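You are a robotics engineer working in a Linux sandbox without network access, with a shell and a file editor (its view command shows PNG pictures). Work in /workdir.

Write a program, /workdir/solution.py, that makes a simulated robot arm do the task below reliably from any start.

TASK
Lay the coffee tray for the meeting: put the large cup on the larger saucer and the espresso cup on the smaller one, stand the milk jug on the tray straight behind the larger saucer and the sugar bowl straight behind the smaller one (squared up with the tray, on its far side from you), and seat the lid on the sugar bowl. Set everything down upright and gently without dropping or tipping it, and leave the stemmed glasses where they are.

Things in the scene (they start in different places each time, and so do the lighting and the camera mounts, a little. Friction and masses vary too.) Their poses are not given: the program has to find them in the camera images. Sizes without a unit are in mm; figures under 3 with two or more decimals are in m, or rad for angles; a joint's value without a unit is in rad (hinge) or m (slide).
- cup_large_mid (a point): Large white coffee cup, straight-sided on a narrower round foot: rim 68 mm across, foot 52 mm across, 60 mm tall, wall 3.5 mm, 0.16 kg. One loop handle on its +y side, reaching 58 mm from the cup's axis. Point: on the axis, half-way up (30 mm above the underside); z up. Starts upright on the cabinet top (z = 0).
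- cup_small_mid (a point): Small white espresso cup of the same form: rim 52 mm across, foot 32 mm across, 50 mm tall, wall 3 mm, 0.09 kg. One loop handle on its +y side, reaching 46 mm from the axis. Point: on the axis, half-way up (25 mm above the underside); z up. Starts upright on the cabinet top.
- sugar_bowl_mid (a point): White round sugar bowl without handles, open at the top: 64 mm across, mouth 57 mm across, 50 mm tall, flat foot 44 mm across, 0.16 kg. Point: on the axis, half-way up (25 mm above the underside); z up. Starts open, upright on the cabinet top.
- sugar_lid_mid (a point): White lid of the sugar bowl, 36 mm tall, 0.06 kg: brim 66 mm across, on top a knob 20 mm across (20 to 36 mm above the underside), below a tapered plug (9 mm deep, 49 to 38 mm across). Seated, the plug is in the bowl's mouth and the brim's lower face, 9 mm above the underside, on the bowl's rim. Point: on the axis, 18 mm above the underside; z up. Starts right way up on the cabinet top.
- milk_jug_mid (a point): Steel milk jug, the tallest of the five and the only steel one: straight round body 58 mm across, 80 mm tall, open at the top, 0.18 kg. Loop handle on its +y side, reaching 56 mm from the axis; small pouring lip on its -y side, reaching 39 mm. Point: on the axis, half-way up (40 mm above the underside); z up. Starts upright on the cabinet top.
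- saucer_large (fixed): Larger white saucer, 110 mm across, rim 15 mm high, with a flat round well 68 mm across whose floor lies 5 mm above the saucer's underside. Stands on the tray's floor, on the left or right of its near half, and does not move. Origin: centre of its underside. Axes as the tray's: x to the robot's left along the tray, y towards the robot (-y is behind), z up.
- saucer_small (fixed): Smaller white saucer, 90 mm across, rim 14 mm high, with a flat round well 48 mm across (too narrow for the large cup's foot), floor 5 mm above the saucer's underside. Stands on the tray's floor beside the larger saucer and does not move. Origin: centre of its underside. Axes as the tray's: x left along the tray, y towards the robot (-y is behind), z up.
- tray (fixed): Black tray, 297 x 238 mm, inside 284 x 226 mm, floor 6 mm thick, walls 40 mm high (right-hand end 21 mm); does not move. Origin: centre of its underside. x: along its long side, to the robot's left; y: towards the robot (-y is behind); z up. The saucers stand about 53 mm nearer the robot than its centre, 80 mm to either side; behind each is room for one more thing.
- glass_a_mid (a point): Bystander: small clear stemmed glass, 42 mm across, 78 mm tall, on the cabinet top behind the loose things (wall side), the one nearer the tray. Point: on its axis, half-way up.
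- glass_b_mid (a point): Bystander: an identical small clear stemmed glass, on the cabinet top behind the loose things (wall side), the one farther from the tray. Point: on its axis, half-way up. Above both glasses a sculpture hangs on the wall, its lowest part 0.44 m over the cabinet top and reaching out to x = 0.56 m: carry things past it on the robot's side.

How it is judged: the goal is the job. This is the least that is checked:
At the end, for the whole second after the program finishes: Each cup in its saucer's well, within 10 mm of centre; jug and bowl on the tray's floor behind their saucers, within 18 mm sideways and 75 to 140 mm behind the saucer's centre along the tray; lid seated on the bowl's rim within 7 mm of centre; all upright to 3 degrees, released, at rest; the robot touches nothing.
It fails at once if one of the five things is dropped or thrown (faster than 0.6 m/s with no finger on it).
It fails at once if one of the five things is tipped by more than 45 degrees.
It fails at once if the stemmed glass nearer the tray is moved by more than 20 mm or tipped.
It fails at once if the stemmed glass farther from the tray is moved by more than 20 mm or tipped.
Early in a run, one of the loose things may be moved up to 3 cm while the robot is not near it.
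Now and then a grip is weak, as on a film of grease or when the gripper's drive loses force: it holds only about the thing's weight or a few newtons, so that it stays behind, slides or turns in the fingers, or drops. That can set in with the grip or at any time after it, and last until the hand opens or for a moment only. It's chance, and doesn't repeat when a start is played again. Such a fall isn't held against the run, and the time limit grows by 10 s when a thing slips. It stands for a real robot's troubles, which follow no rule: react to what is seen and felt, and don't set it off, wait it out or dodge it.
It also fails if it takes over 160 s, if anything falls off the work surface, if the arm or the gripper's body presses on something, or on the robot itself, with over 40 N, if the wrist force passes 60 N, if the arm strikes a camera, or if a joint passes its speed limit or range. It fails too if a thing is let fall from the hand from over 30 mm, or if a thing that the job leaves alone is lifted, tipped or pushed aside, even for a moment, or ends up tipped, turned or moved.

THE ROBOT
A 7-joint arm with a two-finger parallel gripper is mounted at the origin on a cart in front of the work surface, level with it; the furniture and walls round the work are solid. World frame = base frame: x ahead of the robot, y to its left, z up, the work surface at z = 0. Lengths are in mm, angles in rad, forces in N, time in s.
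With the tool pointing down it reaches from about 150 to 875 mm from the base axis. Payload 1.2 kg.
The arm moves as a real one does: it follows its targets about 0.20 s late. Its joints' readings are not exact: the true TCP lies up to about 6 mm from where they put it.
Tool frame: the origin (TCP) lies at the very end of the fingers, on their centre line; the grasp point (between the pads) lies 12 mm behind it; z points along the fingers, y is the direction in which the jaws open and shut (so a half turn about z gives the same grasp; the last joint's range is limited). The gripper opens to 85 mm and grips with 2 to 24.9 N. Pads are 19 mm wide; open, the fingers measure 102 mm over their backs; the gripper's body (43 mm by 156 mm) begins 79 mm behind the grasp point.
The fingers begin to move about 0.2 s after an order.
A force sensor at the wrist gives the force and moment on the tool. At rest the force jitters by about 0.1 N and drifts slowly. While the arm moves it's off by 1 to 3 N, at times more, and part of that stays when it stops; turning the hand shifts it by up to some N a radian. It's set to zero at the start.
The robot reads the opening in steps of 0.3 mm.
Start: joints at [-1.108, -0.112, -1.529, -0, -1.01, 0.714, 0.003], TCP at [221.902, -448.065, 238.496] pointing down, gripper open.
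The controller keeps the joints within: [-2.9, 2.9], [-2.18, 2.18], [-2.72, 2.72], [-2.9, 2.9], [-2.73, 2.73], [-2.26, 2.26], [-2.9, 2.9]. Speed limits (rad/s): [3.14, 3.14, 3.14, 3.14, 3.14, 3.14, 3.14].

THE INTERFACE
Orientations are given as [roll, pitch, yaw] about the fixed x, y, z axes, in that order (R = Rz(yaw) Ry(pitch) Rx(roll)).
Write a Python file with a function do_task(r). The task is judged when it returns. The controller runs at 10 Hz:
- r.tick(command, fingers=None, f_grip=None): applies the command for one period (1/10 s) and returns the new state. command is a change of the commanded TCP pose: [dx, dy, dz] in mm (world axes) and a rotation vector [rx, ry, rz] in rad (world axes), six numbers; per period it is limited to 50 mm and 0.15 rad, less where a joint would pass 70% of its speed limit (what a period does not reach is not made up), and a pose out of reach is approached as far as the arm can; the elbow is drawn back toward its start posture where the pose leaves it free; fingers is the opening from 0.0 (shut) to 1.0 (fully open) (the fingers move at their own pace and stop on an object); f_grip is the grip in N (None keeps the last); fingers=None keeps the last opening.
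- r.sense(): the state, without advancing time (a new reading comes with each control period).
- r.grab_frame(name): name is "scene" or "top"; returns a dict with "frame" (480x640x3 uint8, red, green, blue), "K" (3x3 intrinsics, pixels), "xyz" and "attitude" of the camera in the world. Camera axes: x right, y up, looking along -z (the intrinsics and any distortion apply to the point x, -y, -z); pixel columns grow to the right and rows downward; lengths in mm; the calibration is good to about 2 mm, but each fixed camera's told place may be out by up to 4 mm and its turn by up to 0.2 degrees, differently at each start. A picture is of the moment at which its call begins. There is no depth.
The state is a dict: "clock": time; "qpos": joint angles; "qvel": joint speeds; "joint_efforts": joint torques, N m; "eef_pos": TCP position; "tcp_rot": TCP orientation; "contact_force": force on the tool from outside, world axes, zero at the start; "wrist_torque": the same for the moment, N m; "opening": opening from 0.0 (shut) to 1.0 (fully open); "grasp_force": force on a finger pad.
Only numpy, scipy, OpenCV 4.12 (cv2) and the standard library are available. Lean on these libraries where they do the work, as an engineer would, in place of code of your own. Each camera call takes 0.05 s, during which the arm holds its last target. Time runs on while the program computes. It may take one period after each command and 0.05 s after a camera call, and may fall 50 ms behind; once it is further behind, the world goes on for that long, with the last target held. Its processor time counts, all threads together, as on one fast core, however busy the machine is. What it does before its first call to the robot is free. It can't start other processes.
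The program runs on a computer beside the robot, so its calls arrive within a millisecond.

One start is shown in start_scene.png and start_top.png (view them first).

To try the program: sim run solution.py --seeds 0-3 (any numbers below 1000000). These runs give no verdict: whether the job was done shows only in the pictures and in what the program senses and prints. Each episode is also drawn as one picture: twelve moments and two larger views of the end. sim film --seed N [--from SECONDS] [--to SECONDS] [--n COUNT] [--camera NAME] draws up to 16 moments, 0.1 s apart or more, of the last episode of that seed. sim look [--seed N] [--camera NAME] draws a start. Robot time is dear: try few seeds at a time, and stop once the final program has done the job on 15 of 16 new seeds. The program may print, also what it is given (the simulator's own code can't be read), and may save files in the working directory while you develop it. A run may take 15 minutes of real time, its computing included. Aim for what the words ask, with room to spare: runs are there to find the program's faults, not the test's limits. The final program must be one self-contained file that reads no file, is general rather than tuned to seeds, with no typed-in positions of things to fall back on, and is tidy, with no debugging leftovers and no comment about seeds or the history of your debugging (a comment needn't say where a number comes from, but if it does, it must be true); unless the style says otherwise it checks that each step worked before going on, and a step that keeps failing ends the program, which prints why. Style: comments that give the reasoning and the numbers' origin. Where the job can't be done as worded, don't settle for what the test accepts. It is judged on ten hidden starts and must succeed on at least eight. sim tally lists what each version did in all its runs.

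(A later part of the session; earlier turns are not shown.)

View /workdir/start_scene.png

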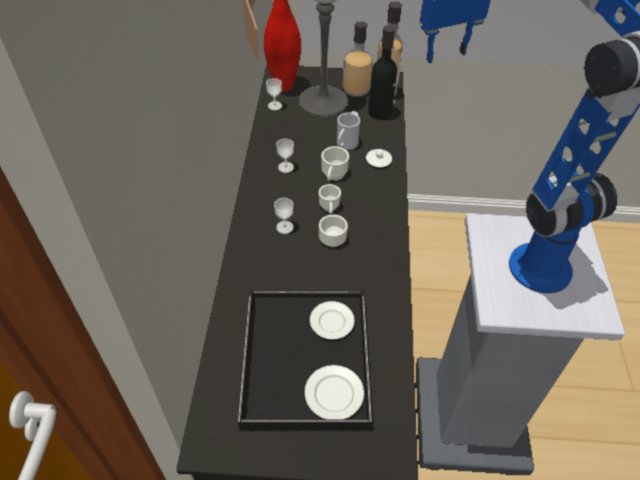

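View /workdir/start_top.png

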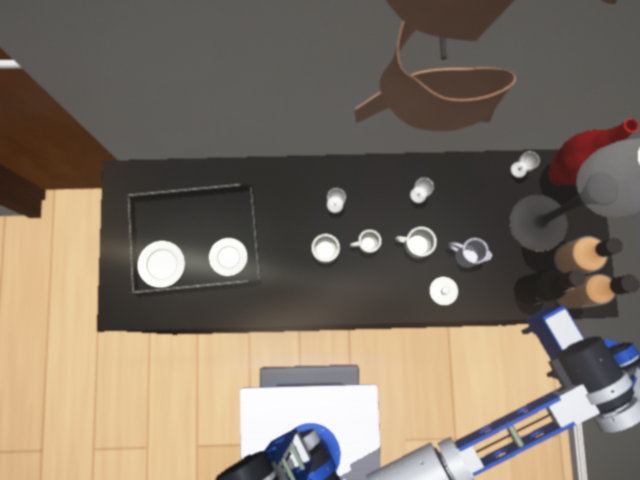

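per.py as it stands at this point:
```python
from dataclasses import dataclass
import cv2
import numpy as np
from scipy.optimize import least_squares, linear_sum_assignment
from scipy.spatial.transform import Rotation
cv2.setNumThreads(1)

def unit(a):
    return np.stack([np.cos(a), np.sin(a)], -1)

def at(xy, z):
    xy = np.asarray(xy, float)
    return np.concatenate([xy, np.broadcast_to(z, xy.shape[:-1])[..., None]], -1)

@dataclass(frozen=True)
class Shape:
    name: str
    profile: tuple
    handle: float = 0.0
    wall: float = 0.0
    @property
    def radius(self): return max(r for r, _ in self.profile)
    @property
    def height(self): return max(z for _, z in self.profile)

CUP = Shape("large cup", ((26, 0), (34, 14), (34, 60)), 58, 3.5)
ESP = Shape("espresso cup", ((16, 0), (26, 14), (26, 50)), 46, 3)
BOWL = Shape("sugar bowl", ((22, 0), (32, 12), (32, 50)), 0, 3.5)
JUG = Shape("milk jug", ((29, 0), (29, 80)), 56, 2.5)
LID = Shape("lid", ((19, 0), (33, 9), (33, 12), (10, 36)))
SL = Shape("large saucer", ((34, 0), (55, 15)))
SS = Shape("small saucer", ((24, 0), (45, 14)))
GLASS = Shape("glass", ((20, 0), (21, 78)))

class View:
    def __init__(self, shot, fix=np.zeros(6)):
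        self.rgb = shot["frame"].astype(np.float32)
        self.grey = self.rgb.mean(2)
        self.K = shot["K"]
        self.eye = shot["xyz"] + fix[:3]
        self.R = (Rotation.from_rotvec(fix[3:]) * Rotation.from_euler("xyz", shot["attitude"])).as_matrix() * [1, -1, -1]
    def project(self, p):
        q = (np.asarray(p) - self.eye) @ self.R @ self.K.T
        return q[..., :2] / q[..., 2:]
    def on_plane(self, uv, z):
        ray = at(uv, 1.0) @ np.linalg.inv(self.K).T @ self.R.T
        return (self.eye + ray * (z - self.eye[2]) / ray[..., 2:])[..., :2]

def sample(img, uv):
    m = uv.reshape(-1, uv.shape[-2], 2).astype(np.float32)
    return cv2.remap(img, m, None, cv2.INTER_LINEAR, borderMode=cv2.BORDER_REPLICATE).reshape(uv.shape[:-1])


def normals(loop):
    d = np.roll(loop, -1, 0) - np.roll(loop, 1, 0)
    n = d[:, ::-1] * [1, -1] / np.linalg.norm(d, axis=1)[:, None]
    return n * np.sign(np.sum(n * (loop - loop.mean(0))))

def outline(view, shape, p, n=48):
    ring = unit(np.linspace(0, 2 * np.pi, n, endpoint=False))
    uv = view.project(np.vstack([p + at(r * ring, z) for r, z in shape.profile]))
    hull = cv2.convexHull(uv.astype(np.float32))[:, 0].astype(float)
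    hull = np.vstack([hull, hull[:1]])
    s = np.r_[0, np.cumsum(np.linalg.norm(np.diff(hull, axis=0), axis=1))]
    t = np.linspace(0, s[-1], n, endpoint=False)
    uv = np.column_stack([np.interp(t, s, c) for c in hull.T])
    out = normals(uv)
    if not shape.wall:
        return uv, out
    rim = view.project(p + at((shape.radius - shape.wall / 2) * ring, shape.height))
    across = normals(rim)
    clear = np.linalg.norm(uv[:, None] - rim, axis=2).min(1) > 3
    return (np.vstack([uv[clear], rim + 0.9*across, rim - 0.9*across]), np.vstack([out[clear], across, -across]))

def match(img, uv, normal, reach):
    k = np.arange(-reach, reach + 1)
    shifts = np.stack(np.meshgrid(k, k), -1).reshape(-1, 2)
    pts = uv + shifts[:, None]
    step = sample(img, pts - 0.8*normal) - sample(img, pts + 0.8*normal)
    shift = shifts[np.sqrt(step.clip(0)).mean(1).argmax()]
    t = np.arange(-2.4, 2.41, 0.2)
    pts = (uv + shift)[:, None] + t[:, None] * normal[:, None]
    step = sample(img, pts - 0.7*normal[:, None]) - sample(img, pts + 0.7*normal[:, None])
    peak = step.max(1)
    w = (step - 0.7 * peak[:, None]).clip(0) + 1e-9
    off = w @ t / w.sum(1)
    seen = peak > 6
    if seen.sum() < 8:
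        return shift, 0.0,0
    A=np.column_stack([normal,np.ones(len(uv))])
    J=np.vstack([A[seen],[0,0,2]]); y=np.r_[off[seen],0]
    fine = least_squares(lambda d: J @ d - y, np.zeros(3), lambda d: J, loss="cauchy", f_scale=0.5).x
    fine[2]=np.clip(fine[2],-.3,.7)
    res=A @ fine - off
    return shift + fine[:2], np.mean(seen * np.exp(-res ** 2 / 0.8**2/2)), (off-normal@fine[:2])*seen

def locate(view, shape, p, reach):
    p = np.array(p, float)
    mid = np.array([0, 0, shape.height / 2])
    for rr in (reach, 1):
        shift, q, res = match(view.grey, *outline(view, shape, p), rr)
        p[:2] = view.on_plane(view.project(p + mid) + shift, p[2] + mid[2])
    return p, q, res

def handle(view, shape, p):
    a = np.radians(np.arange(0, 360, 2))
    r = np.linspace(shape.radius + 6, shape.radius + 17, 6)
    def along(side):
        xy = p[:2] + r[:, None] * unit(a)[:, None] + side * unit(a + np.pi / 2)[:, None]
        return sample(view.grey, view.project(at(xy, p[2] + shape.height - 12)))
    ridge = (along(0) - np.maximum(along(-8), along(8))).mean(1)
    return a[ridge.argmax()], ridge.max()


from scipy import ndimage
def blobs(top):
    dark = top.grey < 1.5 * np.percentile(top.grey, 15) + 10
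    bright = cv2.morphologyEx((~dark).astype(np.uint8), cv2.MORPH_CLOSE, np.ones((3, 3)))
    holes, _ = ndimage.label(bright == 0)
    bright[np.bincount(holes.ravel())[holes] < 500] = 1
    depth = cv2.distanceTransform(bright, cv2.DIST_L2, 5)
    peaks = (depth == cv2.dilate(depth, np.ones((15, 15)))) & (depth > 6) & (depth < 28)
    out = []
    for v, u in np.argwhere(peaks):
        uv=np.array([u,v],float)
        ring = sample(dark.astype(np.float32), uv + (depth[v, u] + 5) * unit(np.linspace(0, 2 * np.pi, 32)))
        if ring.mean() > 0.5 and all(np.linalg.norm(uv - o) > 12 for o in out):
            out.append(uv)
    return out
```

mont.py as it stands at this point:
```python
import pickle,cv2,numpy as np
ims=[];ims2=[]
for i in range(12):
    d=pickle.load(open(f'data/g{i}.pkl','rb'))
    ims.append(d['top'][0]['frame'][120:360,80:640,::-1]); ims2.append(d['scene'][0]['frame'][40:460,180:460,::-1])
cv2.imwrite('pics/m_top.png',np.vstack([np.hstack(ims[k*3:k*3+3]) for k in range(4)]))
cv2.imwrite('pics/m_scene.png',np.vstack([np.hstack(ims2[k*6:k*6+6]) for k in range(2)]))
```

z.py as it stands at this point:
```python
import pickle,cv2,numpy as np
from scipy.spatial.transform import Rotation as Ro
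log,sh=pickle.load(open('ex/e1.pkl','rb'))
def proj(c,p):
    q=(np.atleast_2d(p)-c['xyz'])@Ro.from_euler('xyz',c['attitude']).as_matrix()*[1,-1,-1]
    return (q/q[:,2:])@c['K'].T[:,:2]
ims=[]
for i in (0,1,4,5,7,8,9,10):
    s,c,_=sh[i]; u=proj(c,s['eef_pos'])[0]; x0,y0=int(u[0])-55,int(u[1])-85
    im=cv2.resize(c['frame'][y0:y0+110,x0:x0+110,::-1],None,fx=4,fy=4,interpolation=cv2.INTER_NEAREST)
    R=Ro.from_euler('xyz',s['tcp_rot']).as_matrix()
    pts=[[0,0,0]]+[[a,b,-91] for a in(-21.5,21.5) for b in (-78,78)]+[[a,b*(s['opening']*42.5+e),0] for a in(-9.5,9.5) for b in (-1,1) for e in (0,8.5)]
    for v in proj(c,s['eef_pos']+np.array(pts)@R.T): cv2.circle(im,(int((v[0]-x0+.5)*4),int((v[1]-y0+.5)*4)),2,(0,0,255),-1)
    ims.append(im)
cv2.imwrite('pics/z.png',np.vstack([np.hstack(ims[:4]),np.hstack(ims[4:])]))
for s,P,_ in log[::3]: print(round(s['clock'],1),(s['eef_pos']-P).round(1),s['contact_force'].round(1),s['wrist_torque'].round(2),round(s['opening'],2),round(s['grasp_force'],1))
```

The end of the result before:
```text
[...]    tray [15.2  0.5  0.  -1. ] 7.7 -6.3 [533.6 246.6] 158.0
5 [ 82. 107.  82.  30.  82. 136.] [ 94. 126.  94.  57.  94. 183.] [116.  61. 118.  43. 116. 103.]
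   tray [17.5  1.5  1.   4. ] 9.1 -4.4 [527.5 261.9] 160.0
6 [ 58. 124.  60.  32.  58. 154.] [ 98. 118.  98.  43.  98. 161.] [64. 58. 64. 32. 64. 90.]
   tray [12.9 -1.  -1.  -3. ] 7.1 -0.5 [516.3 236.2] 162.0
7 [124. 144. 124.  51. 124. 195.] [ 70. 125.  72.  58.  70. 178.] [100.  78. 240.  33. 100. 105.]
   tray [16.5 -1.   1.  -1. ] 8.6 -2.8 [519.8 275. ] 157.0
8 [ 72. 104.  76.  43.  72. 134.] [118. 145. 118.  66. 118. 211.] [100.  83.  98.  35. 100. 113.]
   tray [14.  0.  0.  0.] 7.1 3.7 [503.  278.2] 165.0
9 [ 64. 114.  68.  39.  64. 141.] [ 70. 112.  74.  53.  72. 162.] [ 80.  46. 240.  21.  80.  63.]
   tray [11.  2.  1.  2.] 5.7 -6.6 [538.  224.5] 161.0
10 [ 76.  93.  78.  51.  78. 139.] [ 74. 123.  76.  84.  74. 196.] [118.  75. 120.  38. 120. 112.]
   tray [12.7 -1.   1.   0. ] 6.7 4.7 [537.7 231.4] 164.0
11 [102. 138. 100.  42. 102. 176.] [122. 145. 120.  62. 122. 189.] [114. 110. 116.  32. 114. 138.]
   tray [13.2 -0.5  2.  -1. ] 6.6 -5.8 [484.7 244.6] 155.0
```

```bash
cd /workdir; cat > solution.py <<'E'
"""Lay the coffee tray.

Seeing.  Every thing is a solid of revolution of known size, so it is found by fitting its outline
to the pictures.  The top camera defines the working frame; the scene camera is aligned to it on the
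things that both see.  The joint readings are tied to that frame by touching the cabinet top once
(height) and by sighting the gripper's blue body before every grasp and every set-down (x and y).

Moving.  Things are gripped from above, over their centre of mass, and carried as low as what lies
beneath allows, so that a thing which escapes the fingers lands on its foot.  The carry is watched;
after a slip the thing is set down, found again and gripped afresh.

Units are mm, rad, N and s.  A hand pose is [x, y, z, turn]: the TCP, and the direction of the jaws
(0 = along x) with the tool pointing down.
"""
from dataclasses import dataclass, replace
from functools import lru_cache
from itertools import permutations

import cv2
import numpy as np
from scipy import ndimage
from scipy.optimize import least_squares, linear_sum_assignment
from scipy.spatial.distance import cdist
from scipy.spatial.transform import Rotation


@dataclass(frozen=True)
class Shape:
    name: str
    profile: tuple          # (radius, height) corners of the outline
    wall: float = 0.0       # thickness of the rim, if open at the top
    handle: float = 0.0     # reach of the handle from the axis
    lip: float = 0.0        # reach of the pouring lip, opposite the handle
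    grip_z: float = 0.0     # height of the fingertips over the underside when gripping
    grip_width: float = 0.0

    @property
    def radius(self):
        return max(r for r, _ in self.profile)

    @property
    def height(self):
        return max(z for _, z in self.profile)


# Sizes are the task's; the heights of the shoulders and the jug's wall are judged from pictures.
# The pads (24 mm long) lie on the straight wall just under the rim.  On the lid the fingertips
# stay 3 mm above the root of the knob.
CUP = Shape("large cup", ((26, 0), (34, 14), (34, 60)), 3.5, 58, grip_z=30, grip_width=68)
ESPRESSO = Shape("espresso cup", ((16, 0), (26, 14), (26, 50)), 3, 46, grip_z=23, grip_width=52)
BOWL = Shape("sugar bowl", ((22, 0), (32, 12), (32, 50)), 3.5, grip_z=23, grip_width=64)
JUG = Shape("milk jug", ((29, 0), (29, 80)), 2.5, 56, 39, grip_z=45, grip_width=58)
LID = Shape("lid", ((19, 0), (33, 9), (33, 12), (10, 36)), grip_z=23, grip_width=20)
LARGE_SAUCER = Shape("large saucer", ((34, 0), (55, 15)))
SMALL_SAUCER = Shape("small saucer", ((24, 0), (45, 14)))
GLASS = Shape("glass", ((20, 0), (21, 78)))
LOOSE = (CUP, ESPRESSO, BOWL, JUG, LID)
SAUCERS = (LARGE_SAUCER, SMALL_SAUCER)

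TRAY_FLOOR = 6.0
WELL_FLOOR = TRAY_FLOOR + 5
LID_SEAT = BOWL.height - 9  # the lid's underside over the bowl's when seated
TRAY_HALF = np.array([116.0, 145.0])  # to the middle of the walls: back, and left
BEHIND = 105.0              # about half-way between a saucer's edge and the back wall
SCULPTURE_X = 560.0
# A thing further than this from its goal is placed again.  The wells leave the cups' feet 8 mm of
# play and the bowl's mouth leaves the lid's plug 4 mm, so within these they stand flat.
TOLERANCE = {CUP: 5.5, ESPRESSO: 5.5, LID: 4.5, BOWL: 10.0, JUG: 10.0}

FULL_OPENING = 85.0
GRIP_FORCE = 20.0           # over ten times the weight of the heaviest thing
TRAVEL_Z = 115.0            # empty fingertips pass 29 mm over the jug standing on the tray
HEADROOM = 14.0             # left under a carried thing, and under the fingertips before a grasp
TRIES = 5


class Failure(Exception):
    """The job can't be carried on; the message says why."""


def unit(angle):
    return np.stack([np.cos(angle), np.sin(angle)], -1)


def at(xy, z):
    """Append a height to one point or to an array of points."""
    xy = np.asarray(xy, float)
    return np.concatenate([xy, np.broadcast_to(z, xy.shape[:-1])[..., None]], -1)


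def grid(a, b):
    return np.stack(np.meshgrid(a, b), -1).reshape(-1, 2)


def distance(a, b):
    """Horizontal distance."""
    return float(np.linalg.norm(a[:2] - b[:2]))


# ------------------------------------------------------------------------------------------ seeing

class View:
    """One picture with its camera model; `fix` corrects the told pose (shift, rotation vector)."""

    def __init__(self, shot, fix=(0, 0, 0, 0, 0, 0)):
        self.rgb = shot["frame"]
        self.grey = cv2.cvtColor(self.rgb, cv2.COLOR_RGB2GRAY).astype(np.float32)
        self.K = shot["K"]
        self.eye = shot["xyz"] + fix[:3]
        turn = Rotation.from_rotvec(fix[3:]) * Rotation.from_euler("xyz", shot["attitude"])
        self.axes = turn.as_matrix() * [1, -1, -1]

    def project(self, points):
        q = (points - self.eye) @ self.axes @ self.K.T
        return q[..., :2] / q[..., 2:]

    def on_plane(self, pixel, z):
        ray = self.axes @ np.linalg.solve(self.K, at(pixel, 1.0))
        return (self.eye + ray * (z - self.eye[2]) / ray[2])[:2]

    def moved(self, point, shift):
        """The horizontal move that shifts a point's image by `shift` pixels."""
        return at(self.on_plane(self.project(point) + shift, point[2]) - point[:2], 0.0)


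def sample(image, pixels):
    table = pixels.reshape(-1, pixels.shape[-2], 2).astype(np.float32)
    values = cv2.remap(image, table, None, cv2.INTER_LINEAR, borderMode=cv2.BORDER_REPLICATE)
    return values.reshape(pixels.shape[:-1])


def outward(loop):
    """Unit normals of a closed convex curve."""
    along = np.roll(loop, -1, 0) - np.roll(loop, 1, 0)
    normal = along[:, ::-1] * [1, -1] / np.linalg.norm(along, axis=1)[:, None]
    return normal * np.sign(np.sum(normal * (loop - loop.mean(0))))


def outline(view, shape, pos, count=48):
    """Pixels where a shape standing at `pos` shows an edge, with normals from bright to dark."""
    ring = unit(np.linspace(0, 2 * np.pi, count, endpoint=False))
    corners = view.project(np.vstack([pos + at(r * ring, z) for r, z in shape.profile]))
    hull = cv2.convexHull(corners.astype(np.float32))[:, 0].astype(float)
    hull = np.vstack([hull, hull[:1]])
    length = np.r_[0, np.cumsum(np.linalg.norm(np.diff(hull, axis=0), axis=1))]
    even = np.linspace(0, length[-1], count, endpoint=False)
    pixels = np.column_stack([np.interp(even, length, c) for c in hull.T])
    normals = outward(pixels)
    if not shape.wall:
        return pixels, normals
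    # A rim faces the light and shows as a bright line some 2 px wide, even against white.
    rim = view.project(pos + at((shape.radius - shape.wall / 2) * ring, shape.height))
    across = outward(rim)
    keep = cdist(pixels, rim).min(1) > 3
    return (np.vstack([pixels[keep], rim + 0.9 * across, rim - 0.9 * across]),
            np.vstack([normals[keep], across, -across]))


def match(image, pixels, normals, reach):
    """Slide an edge model up to `reach` pixels.  Returns the shift and the share that fits."""
    def contrast(p, n):
        return sample(image, p - 0.75 * n) - sample(image, p + 0.75 * n)

    # Whole pixels first; the root makes many faint edges count for more than a few glaring ones.
    steps = np.arange(-reach, reach + 1)
    shifts = grid(steps, steps)
    coarse = shifts[np.sqrt(contrast(pixels + shifts[:, None], normals).clip(0)).mean(1).argmax()]

    t = np.linspace(-2.4, 2.4, 25)
    profile = contrast((pixels + coarse)[:, None] + t[:, None] * normals[:, None], normals[:, None])
    peak = profile.max(1)
    weight = (profile - 0.7 * peak[:, None]).clip(0) + 1e-9
    offset = weight @ t / weight.sum(1)
    seen = peak > 6  # grey levels; the pictures' noise is about 1
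    if seen.sum() < 8:
        return coarse, 0.0
    # A third, weakly allowed unknown takes up the fraction of a pixel by which glare swells white.
    model = at(normals, 1.0)
    lhs, rhs = np.vstack([model[seen], [0, 0, 2]]), np.r_[offset[seen], 0]
    fine = least_squares(lambda d: lhs @ d - rhs, np.zeros(3), lambda d: lhs,
                         loss="cauchy", f_scale=0.5).x
    fine[2] = np.clip(fine[2], -0.3, 0.7)
    return coarse + fine[:2], float(np.mean(seen * np.exp(-(model @ fine - offset) ** 2 / 1.3)))


def locate(view, shape, guess, reach):
    """Position of an upright shape's underside near `guess`, at that height, and the fit (0..1)."""
    pos = np.array(guess, float)
    for radius in (reach, 1):
        shift, fit = match(view.grey, *outline(view, shape, pos), radius)
        pos += view.moved(pos + [0, 0, 0.7 * shape.height], shift)
    return pos, fit


def handle_direction(sightings, shape, angles):
    """The angle at which the handle's upper arc shows best as a bright line in (view, pos) pairs."""
    arc = np.radians(np.linspace(30, 100, 8))
    radius = shape.radius + (shape.handle - 3 - shape.radius) * np.sin(arc)
    height = shape.height * (0.55 + 0.28 * np.cos(arc))
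    spokes = radius[:, None] * unit(angles)[:, None]
    beside = 8 * unit(angles + np.pi / 2)[:, None]
    score = 0
    for view, pos in sightings:
        left, middle, right = (sample(view.grey, view.project(pos + at(spokes + k * beside, height)))
                               for k in (-1, 0, 1))
        score = score + (middle - np.maximum(left, right)).clip(0).mean(1)
    return angles[score.argmax()]


def bright_spots(top):
    """Centres of crockery-sized patches that stand out on a dark ground in the top view."""
    # The black cabinet fills over a quarter of the picture, so the 15th percentile is its grey.
    dark = top.grey < 1.5 * np.percentile(top.grey, 15) + 10
    bright = cv2.morphologyEx((~dark).astype(np.uint8), cv2.MORPH_CLOSE, np.ones((3, 3)))
    holes, _ = ndimage.label(bright == 0)
    bright[np.bincount(holes.ravel())[holes] < 500] = 1  # the dark inside of the jug
    depth = cv2.distanceTransform(bright, cv2.DIST_L2, 5)
    # At 2.3 mm a pixel, radii run from 9 px (a glass) to 24 px (the large saucer).
    peaks = (depth == cv2.dilate(depth, np.ones((15, 15)))) & (depth > 6) & (depth < 28)
    ground, ring, spots = dark.astype(np.float32), unit(np.linspace(0, 2 * np.pi, 32)), []
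    for row, column in np.argwhere(peaks):
        spot = np.array([column, row], float)
        isolated = sample(ground, spot + (depth[row, column] + 5) * ring).mean() > 0.4
        if isolated and all(distance(spot, other) > 12 for other in spots):
            spots.append(spot)
    return spots


def tray_walls(centre, turn):
    """Points on top of the tray's walls; `turn` is the direction of 'behind'."""
    t, one = np.linspace(-1, 1, 21), np.ones(21)
    sides = [(one, t, 40), (-one, t, 40), (t, one, 40), (t, -one, 21)]
    points = np.vstack([at(np.c_[a, b] * TRAY_HALF, z) for a, b, z in sides])
    return Rotation.from_euler("z", turn).apply(points) + at(centre, 0.0)


def find_tray(top, saucers):
    """Centre and turn of the tray: guessed from the saucers, fitted to the glint on its walls."""
    right, left = sorted((s[:2] for s in saucers), key=lambda s: s[1])
    guess = np.arctan2(*(left - right)[::-1]) - np.pi / 2
    steps = np.arange(-12.0, 13)
    centres = (left + right) / 2 + 53 * unit(guess) + grid(steps, steps)
    lines = cv2.GaussianBlur((top.grey - cv2.medianBlur(top.grey, 5)).clip(0, 40), (0, 0), 0.8)
    turns = guess + np.radians(np.arange(-5, 5.1, 0.5))
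    score = np.array([sample(lines, top.project(tray_walls([0, 0], turn) + at(centres, 0.0)[:, None]))
                      .mean(1) for turn in turns])
    i, j = np.unravel_index(score.argmax(), score.shape)
    return centres[j], turns[i]


def sight_hand(view, tcp, axes):
    """How far the gripper lies horizontally from `tcp` in the scene view, and the fit (0..1)."""
    # The blue shell in the tool frame, measured in pictures against the fingertips.
    half_x, half_y, low, high = 21.5, 77.0, -99.0, -173.0
    blue = view.rgb[..., 2].astype(np.float32) - view.rgb[..., 0]
    eye = (view.eye - tcp) @ axes
    near = np.sign(eye[0]) * half_x
    # Edges as (one end, other end, a step out of the blue): top and bottom of the near face...
    edges = [([near, -65, high], [near, 65, high], [0, 0, -1]),
             ([near, -30, low], [near, 30, low], [0, 0, 1])]
    # ...and the two upright ones, which lie on the far face where the shell's end is in sight.
    for y in (-half_y, half_y):
        x, out = (-near, [-near, 0, 0]) if eye[1] / y > 1 else (near, [0, y, 0])
        edges.append(([x, y, low - 8], [x, y, high + 8], np.sign(out)))
    error = np.zeros(3)
    for reach in (9, 1):
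        pixels, normals = [], []
        for a, b, out in edges:
            line = view.project(tcp + error + np.linspace(a, b, 16) @ axes.T)
            normal = (line[-1] - line[0])[::-1] * [1, -1]
            normal *= np.sign(normal @ (view.project(tcp + error + axes @ np.add(a, out)) - line[0]))
            pixels.append(line)
            normals.append(np.tile(normal / np.linalg.norm(normal), (16, 1)))
        shift, fit = match(blue, np.vstack(pixels), np.vstack(normals), reach)
        error += view.moved(tcp + error + [0, 0, -(low + high) / 2], shift)
    return error, fit


# ---------------------------------------------------------------------------------------- the scene

@dataclass
class Thing:
    shape: Shape
    pos: np.ndarray         # centre of the underside
    angle: float = 0.0      # direction of the handle

    def discs(self):
        """The footprint as rows of [x, y, radius, top]; the first is the body."""
        s = self.shape
        parts = [(0, s.radius)]
        if s.handle:
            parts += [(s.radius + 6, 7), (s.handle - 7, 7)]
        if s.lip:
            parts.append((10 - s.lip, 10))
        return np.array([[*(self.pos[:2] + d * unit(self.angle)), r, self.pos[2] + s.height]
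                         for d, r in parts])


class Scene:
    """What stands where, kept up to date from the cameras."""

    def __init__(self, robot):
        self.robot = robot
        shot = robot.grab_frame("scene")
        top, side = View(robot.grab_frame("top")), View(shot)
        shapes = LOOSE + SAUCERS + (GLASS, GLASS, GLASS)  # a third glass stands by the vase
        spots = bright_spots(top)
        if len(spots) < len(shapes):
            raise Failure("too few things show in the top view")

        # Try every shape on every spot in both views, then share the spots out.
        trials = {}
        for shape in set(shapes):
            z = TRAY_FLOOR if shape in SAUCERS else 0.0
            trials[shape] = []
            for spot in spots:
                pos, fit = locate(top, shape, at(top.on_plane(spot, z + 0.7 * shape.height), z), 4)
                # The two told camera poses can disagree by some 15 mm, which is 8 px.
                side_pos, side_fit = locate(side, shape, pos, 8) if fit > 0.4 else (pos, 0.0)
                trials[shape].append((fit + side_fit, pos, side_pos))
        _, chosen = linear_sum_assignment([[-t[0] for t in trials[s]] for s in shapes])
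        found = [(s, *trials[s][i]) for s, i in zip(shapes, chosen)]
        self.glasses = [Thing(s, pos) for s, fit, pos, _ in found if s is GLASS and fit > 1.1]
        self.things = {}
        found = [f for f in found if f[0] is not GLASS]
        for shape, fit, pos, side_pos in found:
            if fit < 1.1:
                raise Failure(f"can't find the {shape.name}")
            self.things[shape] = Thing(shape, pos)
            if shape.handle:
                self.things[shape].angle = handle_direction(
                    [(top, pos), (side, side_pos)], shape, np.radians(np.arange(0, 360, 2)))
        if len(self.glasses) < 2:
            raise Failure("can't find the glasses")
        self.tray_centre, self.tray_turn = find_tray(top, [self.things[s].pos for s in SAUCERS])
        self.walls = np.insert(tray_walls(self.tray_centre, self.tray_turn), 2, 5.0, axis=1)

        # Correct the scene camera's pose, within its stated errors, to agree with the top camera.
        spread = np.array([4, 4, 4, 0.003, 0.003, 0.003])

        def misfit(fix):
            fixed = View(shot, fix * spread)
            rows = [fixed.project(pos + [0, 0, 0.7 * s.height])
                    - side.project(side_pos + [0, 0, 0.7 * s.height]) for s, _, pos, side_pos in found]
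            return np.r_[np.ravel(rows), 0.25 * fix]  # a fit is good to about 0.25 px

        self.fix = least_squares(misfit, np.zeros(6), loss="soft_l1").x * spread

    def side_view(self):
        return View(self.robot.grab_frame("scene"), self.fix)

    def goal(self, shape, things=None):
        things = things or self.things
        if shape is LID:
            return things[BOWL].pos + [0, 0, LID_SEAT]
        saucer = things[LARGE_SAUCER if shape in (CUP, JUG) else SMALL_SAUCER].pos[:2]
        if shape in (CUP, ESPRESSO):
            return at(saucer, WELL_FLOOR)
        return at(saucer + BEHIND * unit(self.tray_turn), TRAY_FLOOR)

    def in_place(self, shape):
        return distance(self.things[shape].pos, self.goal(shape)) < TOLERANCE[shape]

    def ground(self, xy):
        """Height of the cabinet top or the tray's floor under the points."""
        local = (xy - self.tray_centre) @ unit(self.tray_turn + np.array([0, np.pi / 2])).T
        return TRAY_FLOOR * np.all(np.abs(local) < TRAY_HALF, axis=-1)

    def resting_height(self, shape, xy):
        if shape is LID and distance(xy, self.things[BOWL].pos) < BOWL.radius / 2:
            return self.goal(LID)[2]
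        if any(distance(xy, self.things[s].pos) < s.radius for s in SAUCERS):
            return WELL_FLOOR
        return float(self.ground(xy[:2]))

    def obstacles(self, but=None, things=None):
        others = [t for s, t in (things or self.things).items() if s is not but]
        return np.vstack([self.walls] + [t.discs() for t in others + self.glasses])

    def update(self, shapes, reach=16):
        """Look for the things again (16 px covers a shove of 3 cm).  Returns those it saw."""
        views = self.side_view(), View(self.robot.grab_frame("top"))
        seen = []
        for shape in shapes:
            thing = self.things[shape]
            tries = [(*locate(view, shape, thing.pos, reach), view) for view in views]
            print("DBG look", round(self.robot.sense()["clock"],1), shape.name, thing.pos.round(1), [((p - thing.pos)[:2].round(1).tolist(), round(f, 2)) for p, f, _ in tries])
            best, fit, view = max(tries, key=lambda t: t[1])
            if fit < (0.55 if shape.wall else 0.7):
                continue
            height = self.resting_height(shape, best)
            if height != best[2]:
                best = locate(view, shape, at(best[:2], height), 4)[0]
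            if shape.handle and distance(best, thing.pos) > 6:
                sightings = [(v, best) for p, f, v in tries if f > 0.5]
                thing.angle = handle_direction(sightings, shape, thing.angle + np.linspace(-1.2, 1.2, 61))
            thing.pos = best
            seen.append(shape)
        return seen


# ----------------------------------------------------------------------------------------- planning

def open_width(shape):
    return min(FULL_OPENING, shape.grip_width + 26)


def finger_discs(tcp, turn, opening):
    """Rows of [x, y, radius, bottom]; 11 mm covers a pad's width and the bend of its finger."""
    return np.array([[*(tcp[:2] + k * (opening / 2 + 4) * unit(turn)), 11, tcp[2]] for k in (-1, 1)])


def gaps(parts, obstacles):
    return cdist(parts[:, :2], obstacles[:, :2]) - parts[:, 2:3] - obstacles[:, 2]


def clearance(parts, obstacles):
    """The narrowest gap between the parts and those obstacles that reach up to them."""
    return np.where(obstacles[:, 3] + 4 > parts[:, 3:], gaps(parts, obstacles), np.inf).min()


def best_turn(pos, room, preferred):
    """The turn of the hand with most room (15 mm is enough), and otherwise nearest `preferred`."""
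    turns = np.arange(-1.5, 1.51, 0.05)
    # With the tool down, joint 7 stands at bearing + 90 degrees - turn, and ends at 2.9.
    turns = turns[np.abs(np.arctan2(pos[1], pos[0]) + np.pi / 2 - turns) < 2.7]
    # Beyond 0.8 the scene camera sees the gripper end-on and can't place it.
    return max(turns, key=lambda t: min(room(t), 15) - 3 * abs(t - preferred) - 5 * (abs(t) > 0.8))


def grasp_turn(scene, thing):
    shape = thing.shape
    obstacles = np.vstack([scene.obstacles(but=shape), thing.discs()[1:]])
    tcp = thing.pos + [0, 0, shape.grip_z]
    square = thing.angle % np.pi - np.pi / 2 if shape.handle else 0.0

    def room(turn):
        return clearance(finger_discs(tcp, turn, open_width(shape)), obstacles)

    turn = best_turn(thing.pos, room, square / 2)
    if room(turn) < 0:
        raise Failure(f"no room for the fingers round the {shape.name}")
    return turn


def place_turn(scene, thing, held_turn):
    """Keeps fingers and handle clear of the walls, and of the places the other things go to."""
    shape, goal = thing.shape, scene.goal(thing.shape)
    later = [Thing(replace(s, handle=0, lip=0), scene.goal(s)).discs() + [0, 0, 8, 0]
             for s in (CUP, ESPRESSO, BOWL, JUG) if distance(scene.goal(s), goal) > 50]
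    obstacles = np.vstack([scene.obstacles(but=shape), *later])

    def room(turn):
        extras = Thing(shape, goal, thing.angle + turn - held_turn).discs()[1:]
        extras[:, 3] = goal[2] + 15  # handles end about this far above the foot
        fingers = finger_discs(goal + [0, 0, shape.grip_z], turn, open_width(shape))
        return clearance(np.vstack([fingers, extras]), obstacles)

    return best_turn(goal, room, 0.0)


def plan_carry(scene, things, shape, turns=(0.0, 0.0)):
    """The curve to a thing's goal on which losing it would do least harm.

    Returns the cost, the hand's poses, and for each whether the thing could be set down there.
    """
    thing, goal = things[shape], scene.goal(shape, things)
    # Parabolas whose control points lie among the things, so they never leave the cabinet.
    known = np.array([t.pos[:2] for t in things.values()] + [goal[:2], scene.goal(JUG)[:2]])
    controls = grid(np.linspace(known[:, 0].min(), known[:, 0].max(), 7),
                    np.linspace(thing.pos[1], goal[1], 5))
    u = np.linspace(0, 1, 40)[:, None]
    xy = (1 - u) ** 2 * thing.pos[:2] + 2 * u * (1 - u) * controls[:, None] + u ** 2 * goal[:2]
    along = np.cumsum(np.linalg.norm(np.diff(xy, axis=1, prepend=xy[:, :1]), axis=2), axis=1)
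    turn = turns[0] + (turns[1] - turns[0]) * u[:, 0]

    # Discs of the thing and the fingers round the TCP, with their heights over the underside.
    parts = np.array([np.vstack([
        Thing(shape, np.zeros(3), thing.angle + t - turns[0]).discs() * [1, 1, 1, 0],
        finger_discs(np.array([0, 0, shape.grip_z]), t, shape.grip_width)]) for t in turn])
    parts = parts + at(at(xy, 0.0), 0.0)[:, :, None]
    flat = parts.reshape(-1, 4)
    obstacles = scene.obstacles(shape, things)
    beneath = np.where(gaps(flat, obstacles) < 10, obstacles[:, 3], 0).max(1) - flat[:, 3]
    beneath = beneath.reshape(parts.shape[:3]).max(2)
    ground = scene.ground(xy)
    free = beneath <= ground
    needed = np.maximum(beneath, ground) + HEADROOM
    # Be up 15 mm before an obstacle, on ramps of 35 degrees.
    apart = np.abs(along[:, :, None] - along[:, None])
    z = (needed[:, None] - 0.7 * (apart - 15).clip(0)).max(2)

    # A fall is worse the higher it starts and the less even the landing.
    risk = 1 + ((z - ground) / 30) ** 2 + 2 * ~free
    glasses = np.vstack([g.discs() for g in scene.glasses])
    by_glass = gaps(flat, glasses).reshape(*z.shape, -1).min(2) < 30
    # The sculpture hangs over the glasses; the wrist reaches some 50 mm ahead of the TCP.
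    by_sculpture = (xy[..., 0] > SCULPTURE_X - 50) & (xy[..., 1] < glasses[:, 1].max() + 80)
    cost = np.sum((risk + 100 * (by_glass | by_sculpture)) * np.gradient(along, axis=1), axis=1)
    i = cost.argmin()
    return cost[i], np.c_[xy[i], z[i] + shape.grip_z, turn], free[i]


def plan_order(scene):
    """The order of work that needs the least carrying over other things."""
    @lru_cache(maxsize=None)
    def cost(done, shape):
        things = dict(scene.things)
        for s in LOOSE:  # the bowl comes before the lid, whose goal depends on it
            if s in done:
                things[s] = Thing(s, scene.goal(s, things), np.pi / 2)
        return plan_carry(scene, things, shape)[0]

    orders = [o for o in permutations(LOOSE) if o.index(BOWL) < o.index(LID)]
    return min(orders, key=lambda o: sum(cost(frozenset(o[:i]), s) for i, s in enumerate(o)))


# ------------------------------------------------------------------------------------------- moving

class Hand:
    """Moves the tool, pointing down, in the cameras' frame."""

    def __init__(self, robot):
        self.robot = robot
        self.bias = np.zeros(3)  # true TCP less the TCP that the joints report
        self.state = robot.sense()
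        self.adopt_pose()

    def adopt_pose(self):
        """Commands are changes, so the commanded pose has to be tracked; start it from here."""
        self.sent_pos = self.state["eef_pos"].copy()
        self.sent_rot = Rotation.from_euler("xyz", self.state["tcp_rot"])

    @staticmethod
    def turn_of(yaw):
        return (yaw + np.pi / 2) % (2 * np.pi) - np.pi

    @property
    def pose(self):
        return at(self.state["eef_pos"] + self.bias, self.turn_of(self.state["tcp_rot"][2]))

    @property
    def target(self):
        return at(self.sent_pos + self.bias, self.turn_of(self.sent_rot.as_euler("xyz")[2]))

    @property
    def opening(self):
        return self.state["opening"] * FULL_OPENING

    def step(self, pose):
        pos = pose[:3] - self.bias
        rot = Rotation.from_euler("xyz", [np.pi, 0, pose[3] + np.pi / 2])
        change = np.r_[pos - self.sent_pos, (rot * self.sent_rot.inv()).as_rotvec()]
        self.state = self.robot.tick(change)
        self.sent_pos, self.sent_rot = pos, rot

    def hold(self, ticks=1, **fingers):
        """Stand still; returns the mean wrist force meanwhile."""
        forces = []
        for _ in range(ticks):
            self.state = self.robot.tick(np.zeros(6), **fingers)
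            forces.append(self.state["contact_force"])
        return np.mean(forces, axis=0)

    def settle(self):
        for _ in range(10):
            before = self.pose
            self.hold()
            if np.linalg.norm(self.pose - before) < 0.4 and np.linalg.norm(self.pose - self.target) < 4:
                break

    def steps(self, path, stride):
        """Poses along a path, one a period, at most `stride` mm apart and easing in and out."""
        path = np.vstack([self.target, path])
        # Counting a radian as 250 mm keeps turns under the controller's 0.15 rad a period.
        lengths = np.linalg.norm(np.diff(path, axis=0) * [1, 1, 1, 250], axis=1)
        along = np.r_[0, np.cumsum(lengths)]
        pace = np.convolve(np.ones(int(along[-1] / stride) + 1), [1, 2, 2, 2, 1])
        return np.column_stack([np.interp(np.cumsum(pace) / pace.sum() * along[-1], along, c)
                                for c in path.T])

    def move(self, path, stride=30):
        start = self.state["contact_force"]
        for pose in self.steps(path, stride):
            self.step(pose)
            # Moving and turning shift the reading by up to about 10 N with nothing touched.
            if np.linalg.norm(self.state["contact_force"] - start) > 20:
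                self.step(self.pose)
                raise Failure("the hand ran into something")

    def rise(self, z, stride=20):
        pose = self.target
        pose[2] = max(pose[2], z)
        self.move(pose, stride)

    def travel(self, pose):
        """Take the empty hand over everything to `pose`."""
        if self.target[2] < TRAVEL_Z - 1:
            self.rise(TRAVEL_Z)
        self.move(np.r_[pose[:2], TRAVEL_Z, pose[3]])
        if pose[2] < TRAVEL_Z:
            self.move(pose, 20)
        self.settle()

    def lower(self, z, slow_below, threshold):
        """Go down to `z`, or until the wrist feels `threshold` N.  True if it touched."""
        rest = self.hold(2)[2]
        pose = self.target
        while pose[2] > z:
            # The arm is stiff (about 9 N/mm) and two periods late, so contact is met at 7 mm/s.
            slow = pose[2] < slow_below + 3
            pose[2] = max(z, pose[2] - (0.7 if slow else 3.0))
            self.step(pose)
            if self.state["contact_force"][2] - rest > (threshold if slow else threshold + 1.5):
                pose[2] = self.pose[2] + 0.1
                self.step(pose)
                return True
        self.settle()
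        return self.state["contact_force"][2] - rest > threshold

    def fingers(self, width):
        """Open or close and wait until the fingers have stopped."""
        self.hold(3, fingers=width / FULL_OPENING, f_grip=GRIP_FORCE)
        for _ in range(15):
            before = self.opening
            self.hold()
            if abs(self.opening - before) < 0.5:
                break


# ------------------------------------------------------------------------------------------ the job

class Job:
    def __init__(self, robot):
        self.scene = Scene(robot)
        self.hand = Hand(robot)
        self.parking = self.hand.pose

    def run(self):
        order = plan_order(self.scene)
        print("order:", ", ".join(s.name for s in order))
        self.touch_cabinet()
        for shape in order:
            self.deliver(shape)
        self.inspect(order)
        print("the tray is laid")

    def touch_cabinet(self):
        """Learn the error in height with the shut fingers, on a clear spot near the lid."""
        hand, lid = self.hand, self.scene.things[LID].pos
        spots = np.linspace(lid[:2], [lid[0] + 20, self.scene.tray_centre[1] - TRAY_HALF[1]], 20)
        room = gaps(at(at(spots, 15.0), 0.0), self.scene.obstacles()).min(1)
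        spot = spots[np.minimum(room, 60).argmax()]
        hand.hold(fingers=0.0)
        hand.travel(np.r_[spot, 40, 0])
        hand.adopt_pose()  # the first reading lies a few mm off the commanded pose
        hand.move(np.r_[spot, 12, 0], 10)
        hand.settle()
        if not hand.lower(-10, 8, 1.5):
            raise Failure("didn't feel the cabinet top")
        hand.bias[2] = -hand.state["eef_pos"][2]
        hand.rise(TRAVEL_Z)
        print("DBG touch", spot, hand.bias)

    def sight_hand(self):
        """Renew the hand's horizontal error, which changes across the workspace."""
        hand = self.hand
        axes = Rotation.from_euler("xyz", hand.state["tcp_rot"]).as_matrix()
        error, fit = sight_hand(self.scene.side_view(), hand.pose[:3], axes)
        print("DBG hand", hand.pose.round(2), hand.bias.round(1), error.round(1), round(fit, 2))
        if fit > 0.6 and abs(hand.pose[3]) < 0.9:
            hand.bias += error

    def standing_things(self):
        """The things to keep track of: not the bowl once the lid hides it."""
        return [s for s in LOOSE if s is not BOWL or not self.scene.in_place(LID)]

    def deliver(self, shape):
        """Bring one thing to its goal, and see it there."""
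        scene = self.scene
        for _ in range(TRIES):
            thing = scene.things[shape]
            if self.pick(thing):
                self.carry(thing)
            self.hand.rise(TRAVEL_Z)
            self.find(shape)
            if scene.in_place(shape):
                print(f"{shape.name} placed {distance(thing.pos, scene.goal(shape)):.1f} mm from its goal")
                return
            print(f"the {shape.name} is not in place yet")
        raise Failure(f"couldn't place the {shape.name} in {TRIES} tries")

    def find(self, shape):
        """See a thing that has just left the hand; get out of the way if need be."""
        if shape in self.scene.update(self.standing_things()):
            return
        self.park()
        if not (self.scene.update([shape]) or self.scene.update([shape], reach=35)):
            raise Failure(f"can't see the {shape.name} standing upright")

    def park(self):
        """Draw back over the cabinet's front edge, where the arm hides nothing on the tray."""
        self.hand.travel(np.r_[self.parking[0] + 40, -100, TRAVEL_Z, 0])

    def pick(self, thing):
        """Grip a thing.  True if the fingers closed on it at its width."""
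        hand, shape = self.hand, thing.shape
        hand.hold(fingers=open_width(shape) / FULL_OPENING)
        for _ in range(3):  # it may have been moved since it was last seen
            expected = thing.pos
            turn = grasp_turn(self.scene, thing)
            hand.travel(at(thing.pos + [0, 0, shape.height + HEADROOM], turn))
            self.sight_hand()
            self.scene.update([s for s in self.standing_things()
                               if distance(self.scene.things[s].pos, expected) < 160])
            if distance(thing.pos, expected) < 6:
                break
        hand.move(at(thing.pos + [0, 0, shape.height + 6], grasp_turn(self.scene, thing)), 8)
        hand.settle()
        if hand.lower(thing.pos[2] + shape.grip_z, -np.inf, 3.0):
            print(f"the fingers met something on the way down to the {shape.name}")
            return False
        hand.fingers(0)
        print("DBG grip", hand.opening, hand.state["grasp_force"], hand.state["contact_force"])
        if abs(hand.opening - shape.grip_width) > 4:
            print(f"the fingers closed to {hand.opening:.0f} mm on the {shape.name}")
            hand.fingers(open_width(shape))
            return False
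        return True

    def sag(self, thing, hang):
        """How far the held thing has slid down, by the scene camera; None if it can't be seen."""
        view = self.scene.side_view()
        expected = self.hand.pose[:3] - hang
        pos, fit = locate(view, thing.shape, expected, 8)
        # Seen from the side, a thing that hangs lower appears to stand nearer the camera.
        sight = view.eye - expected
        sag = (pos - expected)[:2] @ sight[:2] * sight[2] / (sight[:2] @ sight[:2])
        st = self.hand.state
        print("DBG sag", round(st["clock"], 1), expected.round(), (pos - expected)[:2].round(1), round(sag, 1), round(fit, 2), round(self.hand.opening, 1), round(st["grasp_force"], 1), st["contact_force"].round(1))
        return sag if fit > 0.5 else None

    def carry(self, thing):
        """Carry the gripped thing to its goal, or after a slip to the nearest safe spot; let go."""
        hand, scene, shape = self.hand, self.scene, thing.shape
        grip_turn, width = hand.pose[3], hand.opening
        hang = np.array([0, 0, hand.pose[2] - thing.pos[2]])
        turns = grip_turn, place_turn(scene, thing, grip_turn)
        _, path, free = plan_carry(scene, scene.things, shape, turns)
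        trouble, sag, alarms = None, 0.0, 0
        hand.rise(hand.target[2] + HEADROOM, 5)
        for pose in hand.steps(path, 26):
            hand.step(pose)
            seen = self.sag(thing, hang)
            if seen is not None:
                sag = seen
                alarms = alarms + 1 if sag > 6 else 0
            if hand.opening < width - 5:
                trouble = "dropped"
            elif alarms >= 2 or hand.state["grasp_force"] < GRIP_FORCE / 3:
                trouble = "is slipping"
            if trouble:
                print(f"the {shape.name} {trouble}")
                break

        spot = scene.goal(shape)
        if trouble == "dropped":
            spot = hand.pose[:3]
            hand.settle()
        else:
            if trouble:
                free[-1] = True
                here = cdist([hand.target[:2]], path[:, :2]).argmin()
                stop = min(np.flatnonzero(free), key=lambda i: abs(i - here))
                way = path[np.linspace(here, stop, abs(stop - here) + 1).astype(int)]
                hand.move(way, 20)
                spot = at(path[stop, :2], scene.resting_height(shape, path[stop]))
            hand.settle()
            if not trouble:
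                self.sight_hand()
                hand.move(np.r_[spot[:2], hand.target[2:]], 8)
                hand.settle()
            level = spot[2] + hang[2]
            touched = hand.lower(level - 6, level + 5 + (sag if trouble else 0), 1.0)
            print("DBG down", touched, hand.pose[2] - level, hand.state["contact_force"], hand.opening)
        hand.fingers(open_width(shape))
        thing.pos = at(spot[:2], scene.resting_height(shape, spot))
        thing.angle += hand.pose[3] - grip_turn

    def inspect(self, order):
        """With the arm out of the way, check that nothing was disturbed afterwards."""
        for _ in range(2):
            self.park()
            shapes = self.standing_things()
            seen = self.scene.update(shapes)
            for shape in shapes:
                if shape not in seen:
                    raise Failure(f"can't see the {shape.name} standing where it was put")
            astray = [s for s in order if not self.scene.in_place(s)]
            if not astray:
                return
            for shape in astray:
                self.deliver(shape)


def do_task(r):
    try:
        Job(r).run()
    except Failure as reason:
        print("stopped:", reason)
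E
cat > t5.py <<'E'
import pickle,time,sys,os
from solution import *
np.set_printoptions(precision=1,suppress=True,linewidth=200)
class R:
    def __init__(s,d): s.d=d
    def grab_frame(s,n): return s.d[n][0]
ims=[]
for i in range(12):
    d=pickle.load(open(f'data/g{i}.pkl','rb')); t=time.process_time(); sc=Scene(R(d)); t1=time.process_time(); o=plan_order(sc); t2=time.process_time()
    top=View(d['top'][0]); im=cv2.resize(top.rgb[...,::-1],None,fx=1.5,fy=1.5)
    out=[]
    for s in o:
        th=sc.things[s]; a=grasp_turn(sc,th); b=place_turn(sc,th,a); c,path,free=plan_carry(sc,sc.things,s,(a,b))
        for p in path: cv2.circle(im,tuple((top.project(at(p[:2],0))*1.5).astype(int)),1,(0,255-int(min(255,3*(p[2]-s.grip_z))),min(255,int(3*(p[2]-s.grip_z)))),-1)
        out.append('%s %.2f>%.2f h%.0f'%(s.name,a,b,path[:,2].max()-s.grip_z))
        th.pos=sc.goal(s); th.angle+=b-a
        for q in np.vstack([th.discs(),finger_discs(th.pos,b,open_width(s))]): cv2.circle(im,tuple((top.project(at(q[:2],30))*1.5).astype(int)),int(q[2]*.65),(255,100,0),1)
    print(i,round(t1-t,2),round(t2-t1,2),len(sc.glasses),out)
    ims.append(im[200:520,150:800])
cv2.imwrite('pics/z.png',np.vstack([np.hstack(ims[k*3:k*3+3]) for k in range(4)]))
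E
OMP_NUM_THREADS=1 python3 t5.py
```

View /workdir/pics/z.png

```text
0 0.83 0.39 3 ['espresso cup -0.30>0.70 h35', 'large cup 0.20>0.55 h54', 'sugar bowl 0.00>0.60 h35', 'lid 0.00>0.00 h70', 'milk jug 0.10>0.40 h35']
1 1.03 0.39 3 ['large cup -0.25>-0.60 h35', 'espresso cup 0.15>0.75 h85', 'milk jug -0.20>0.60 h35', 'sugar bowl 0.00>0.75 h85', 'lid 0.00>0.00 h85']
2 0.88 0.38 3 ['espresso cup -0.10>0.65 h35', 'milk jug -0.25>0.40 h35', 'sugar bowl 0.00>0.65 h74', 'lid 0.00>0.00 h70', 'large cup 0.30>0.55 h35']
3 1.17 0.39 3 ['milk jug -0.30>0.55 h35', 'sugar bowl 0.00>0.75 h35', 'lid 0.00>0.00 h70', 'espresso cup -0.30>0.70 h35', 'large cup -0.10>-0.70 h35']
4 0.89 0.37 3 ['large cup 0.30>0.55 h35', 'milk jug -0.10>0.40 h35', 'espresso cup 0.10>0.60 h85', 'sugar bowl 0.00>0.70 h85', 'lid 0.00>0.00 h85']
5 0.95 0.39 3 ['milk jug 0.25>0.45 h35', 'large cup -0.05>0.75 h35', 'sugar bowl 0.00>0.60 h35', 'espresso cup 0.05>0.75 h35', 'lid 0.00>0.00 h70']
6 1.03 0.4 3 ['large cup -0.30>-0.50 h35', 'milk jug -0.25>-0.60 h35', 'espresso cup 0.05>0.65 h35', 'sugar bowl 0.00>0.75 h35', 'lid 0.00>0.00 h70']
7 1.04 0.38 3 ['sugar bowl 0.00>0.65 h35', 'large cup 0.30>-0.70 h35', 'espresso cup -0.15>0.75 h85', 'lid 0.00>0.00 h70', 'milk jug 0.10>0.45 h35']
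8 0.92 0.42 3 ['espresso cup 0.25>-0.70 h35', 'large cup -0.15>-0.45 h75', 'sugar bowl 0.00>-0.70 h35', 'milk jug 0.10>0.75 h70', 'lid 0.00>0.00 h70']
9 0.88 0.38 3 ['large cup -0.25>0.75 h35', 'espresso cup -0.15>0.60 h85', 'sugar bowl 0.00>0.75 h85', 'lid 0.00>0.00 h70', 'milk jug -0.10>0.45 h35']
10 1.23 0.37 3 ['espresso cup -0.15>-0.65 h35', 'large cup -0.10>0.75 h75', 'sugar bowl 0.00>-0.75 h35', 'milk jug 0.25>0.60 h75', 'lid 0.00>0.00 h70']
11 1.06 0.38 3 ['espresso cup 0.30>0.65 h35', 'sugar bowl 0.00>0.65 h35', 'large cup 0.10>0.65 h75', 'milk jug 0.20>0.40 h70', 'lid 0.00>0.00 h70']
```

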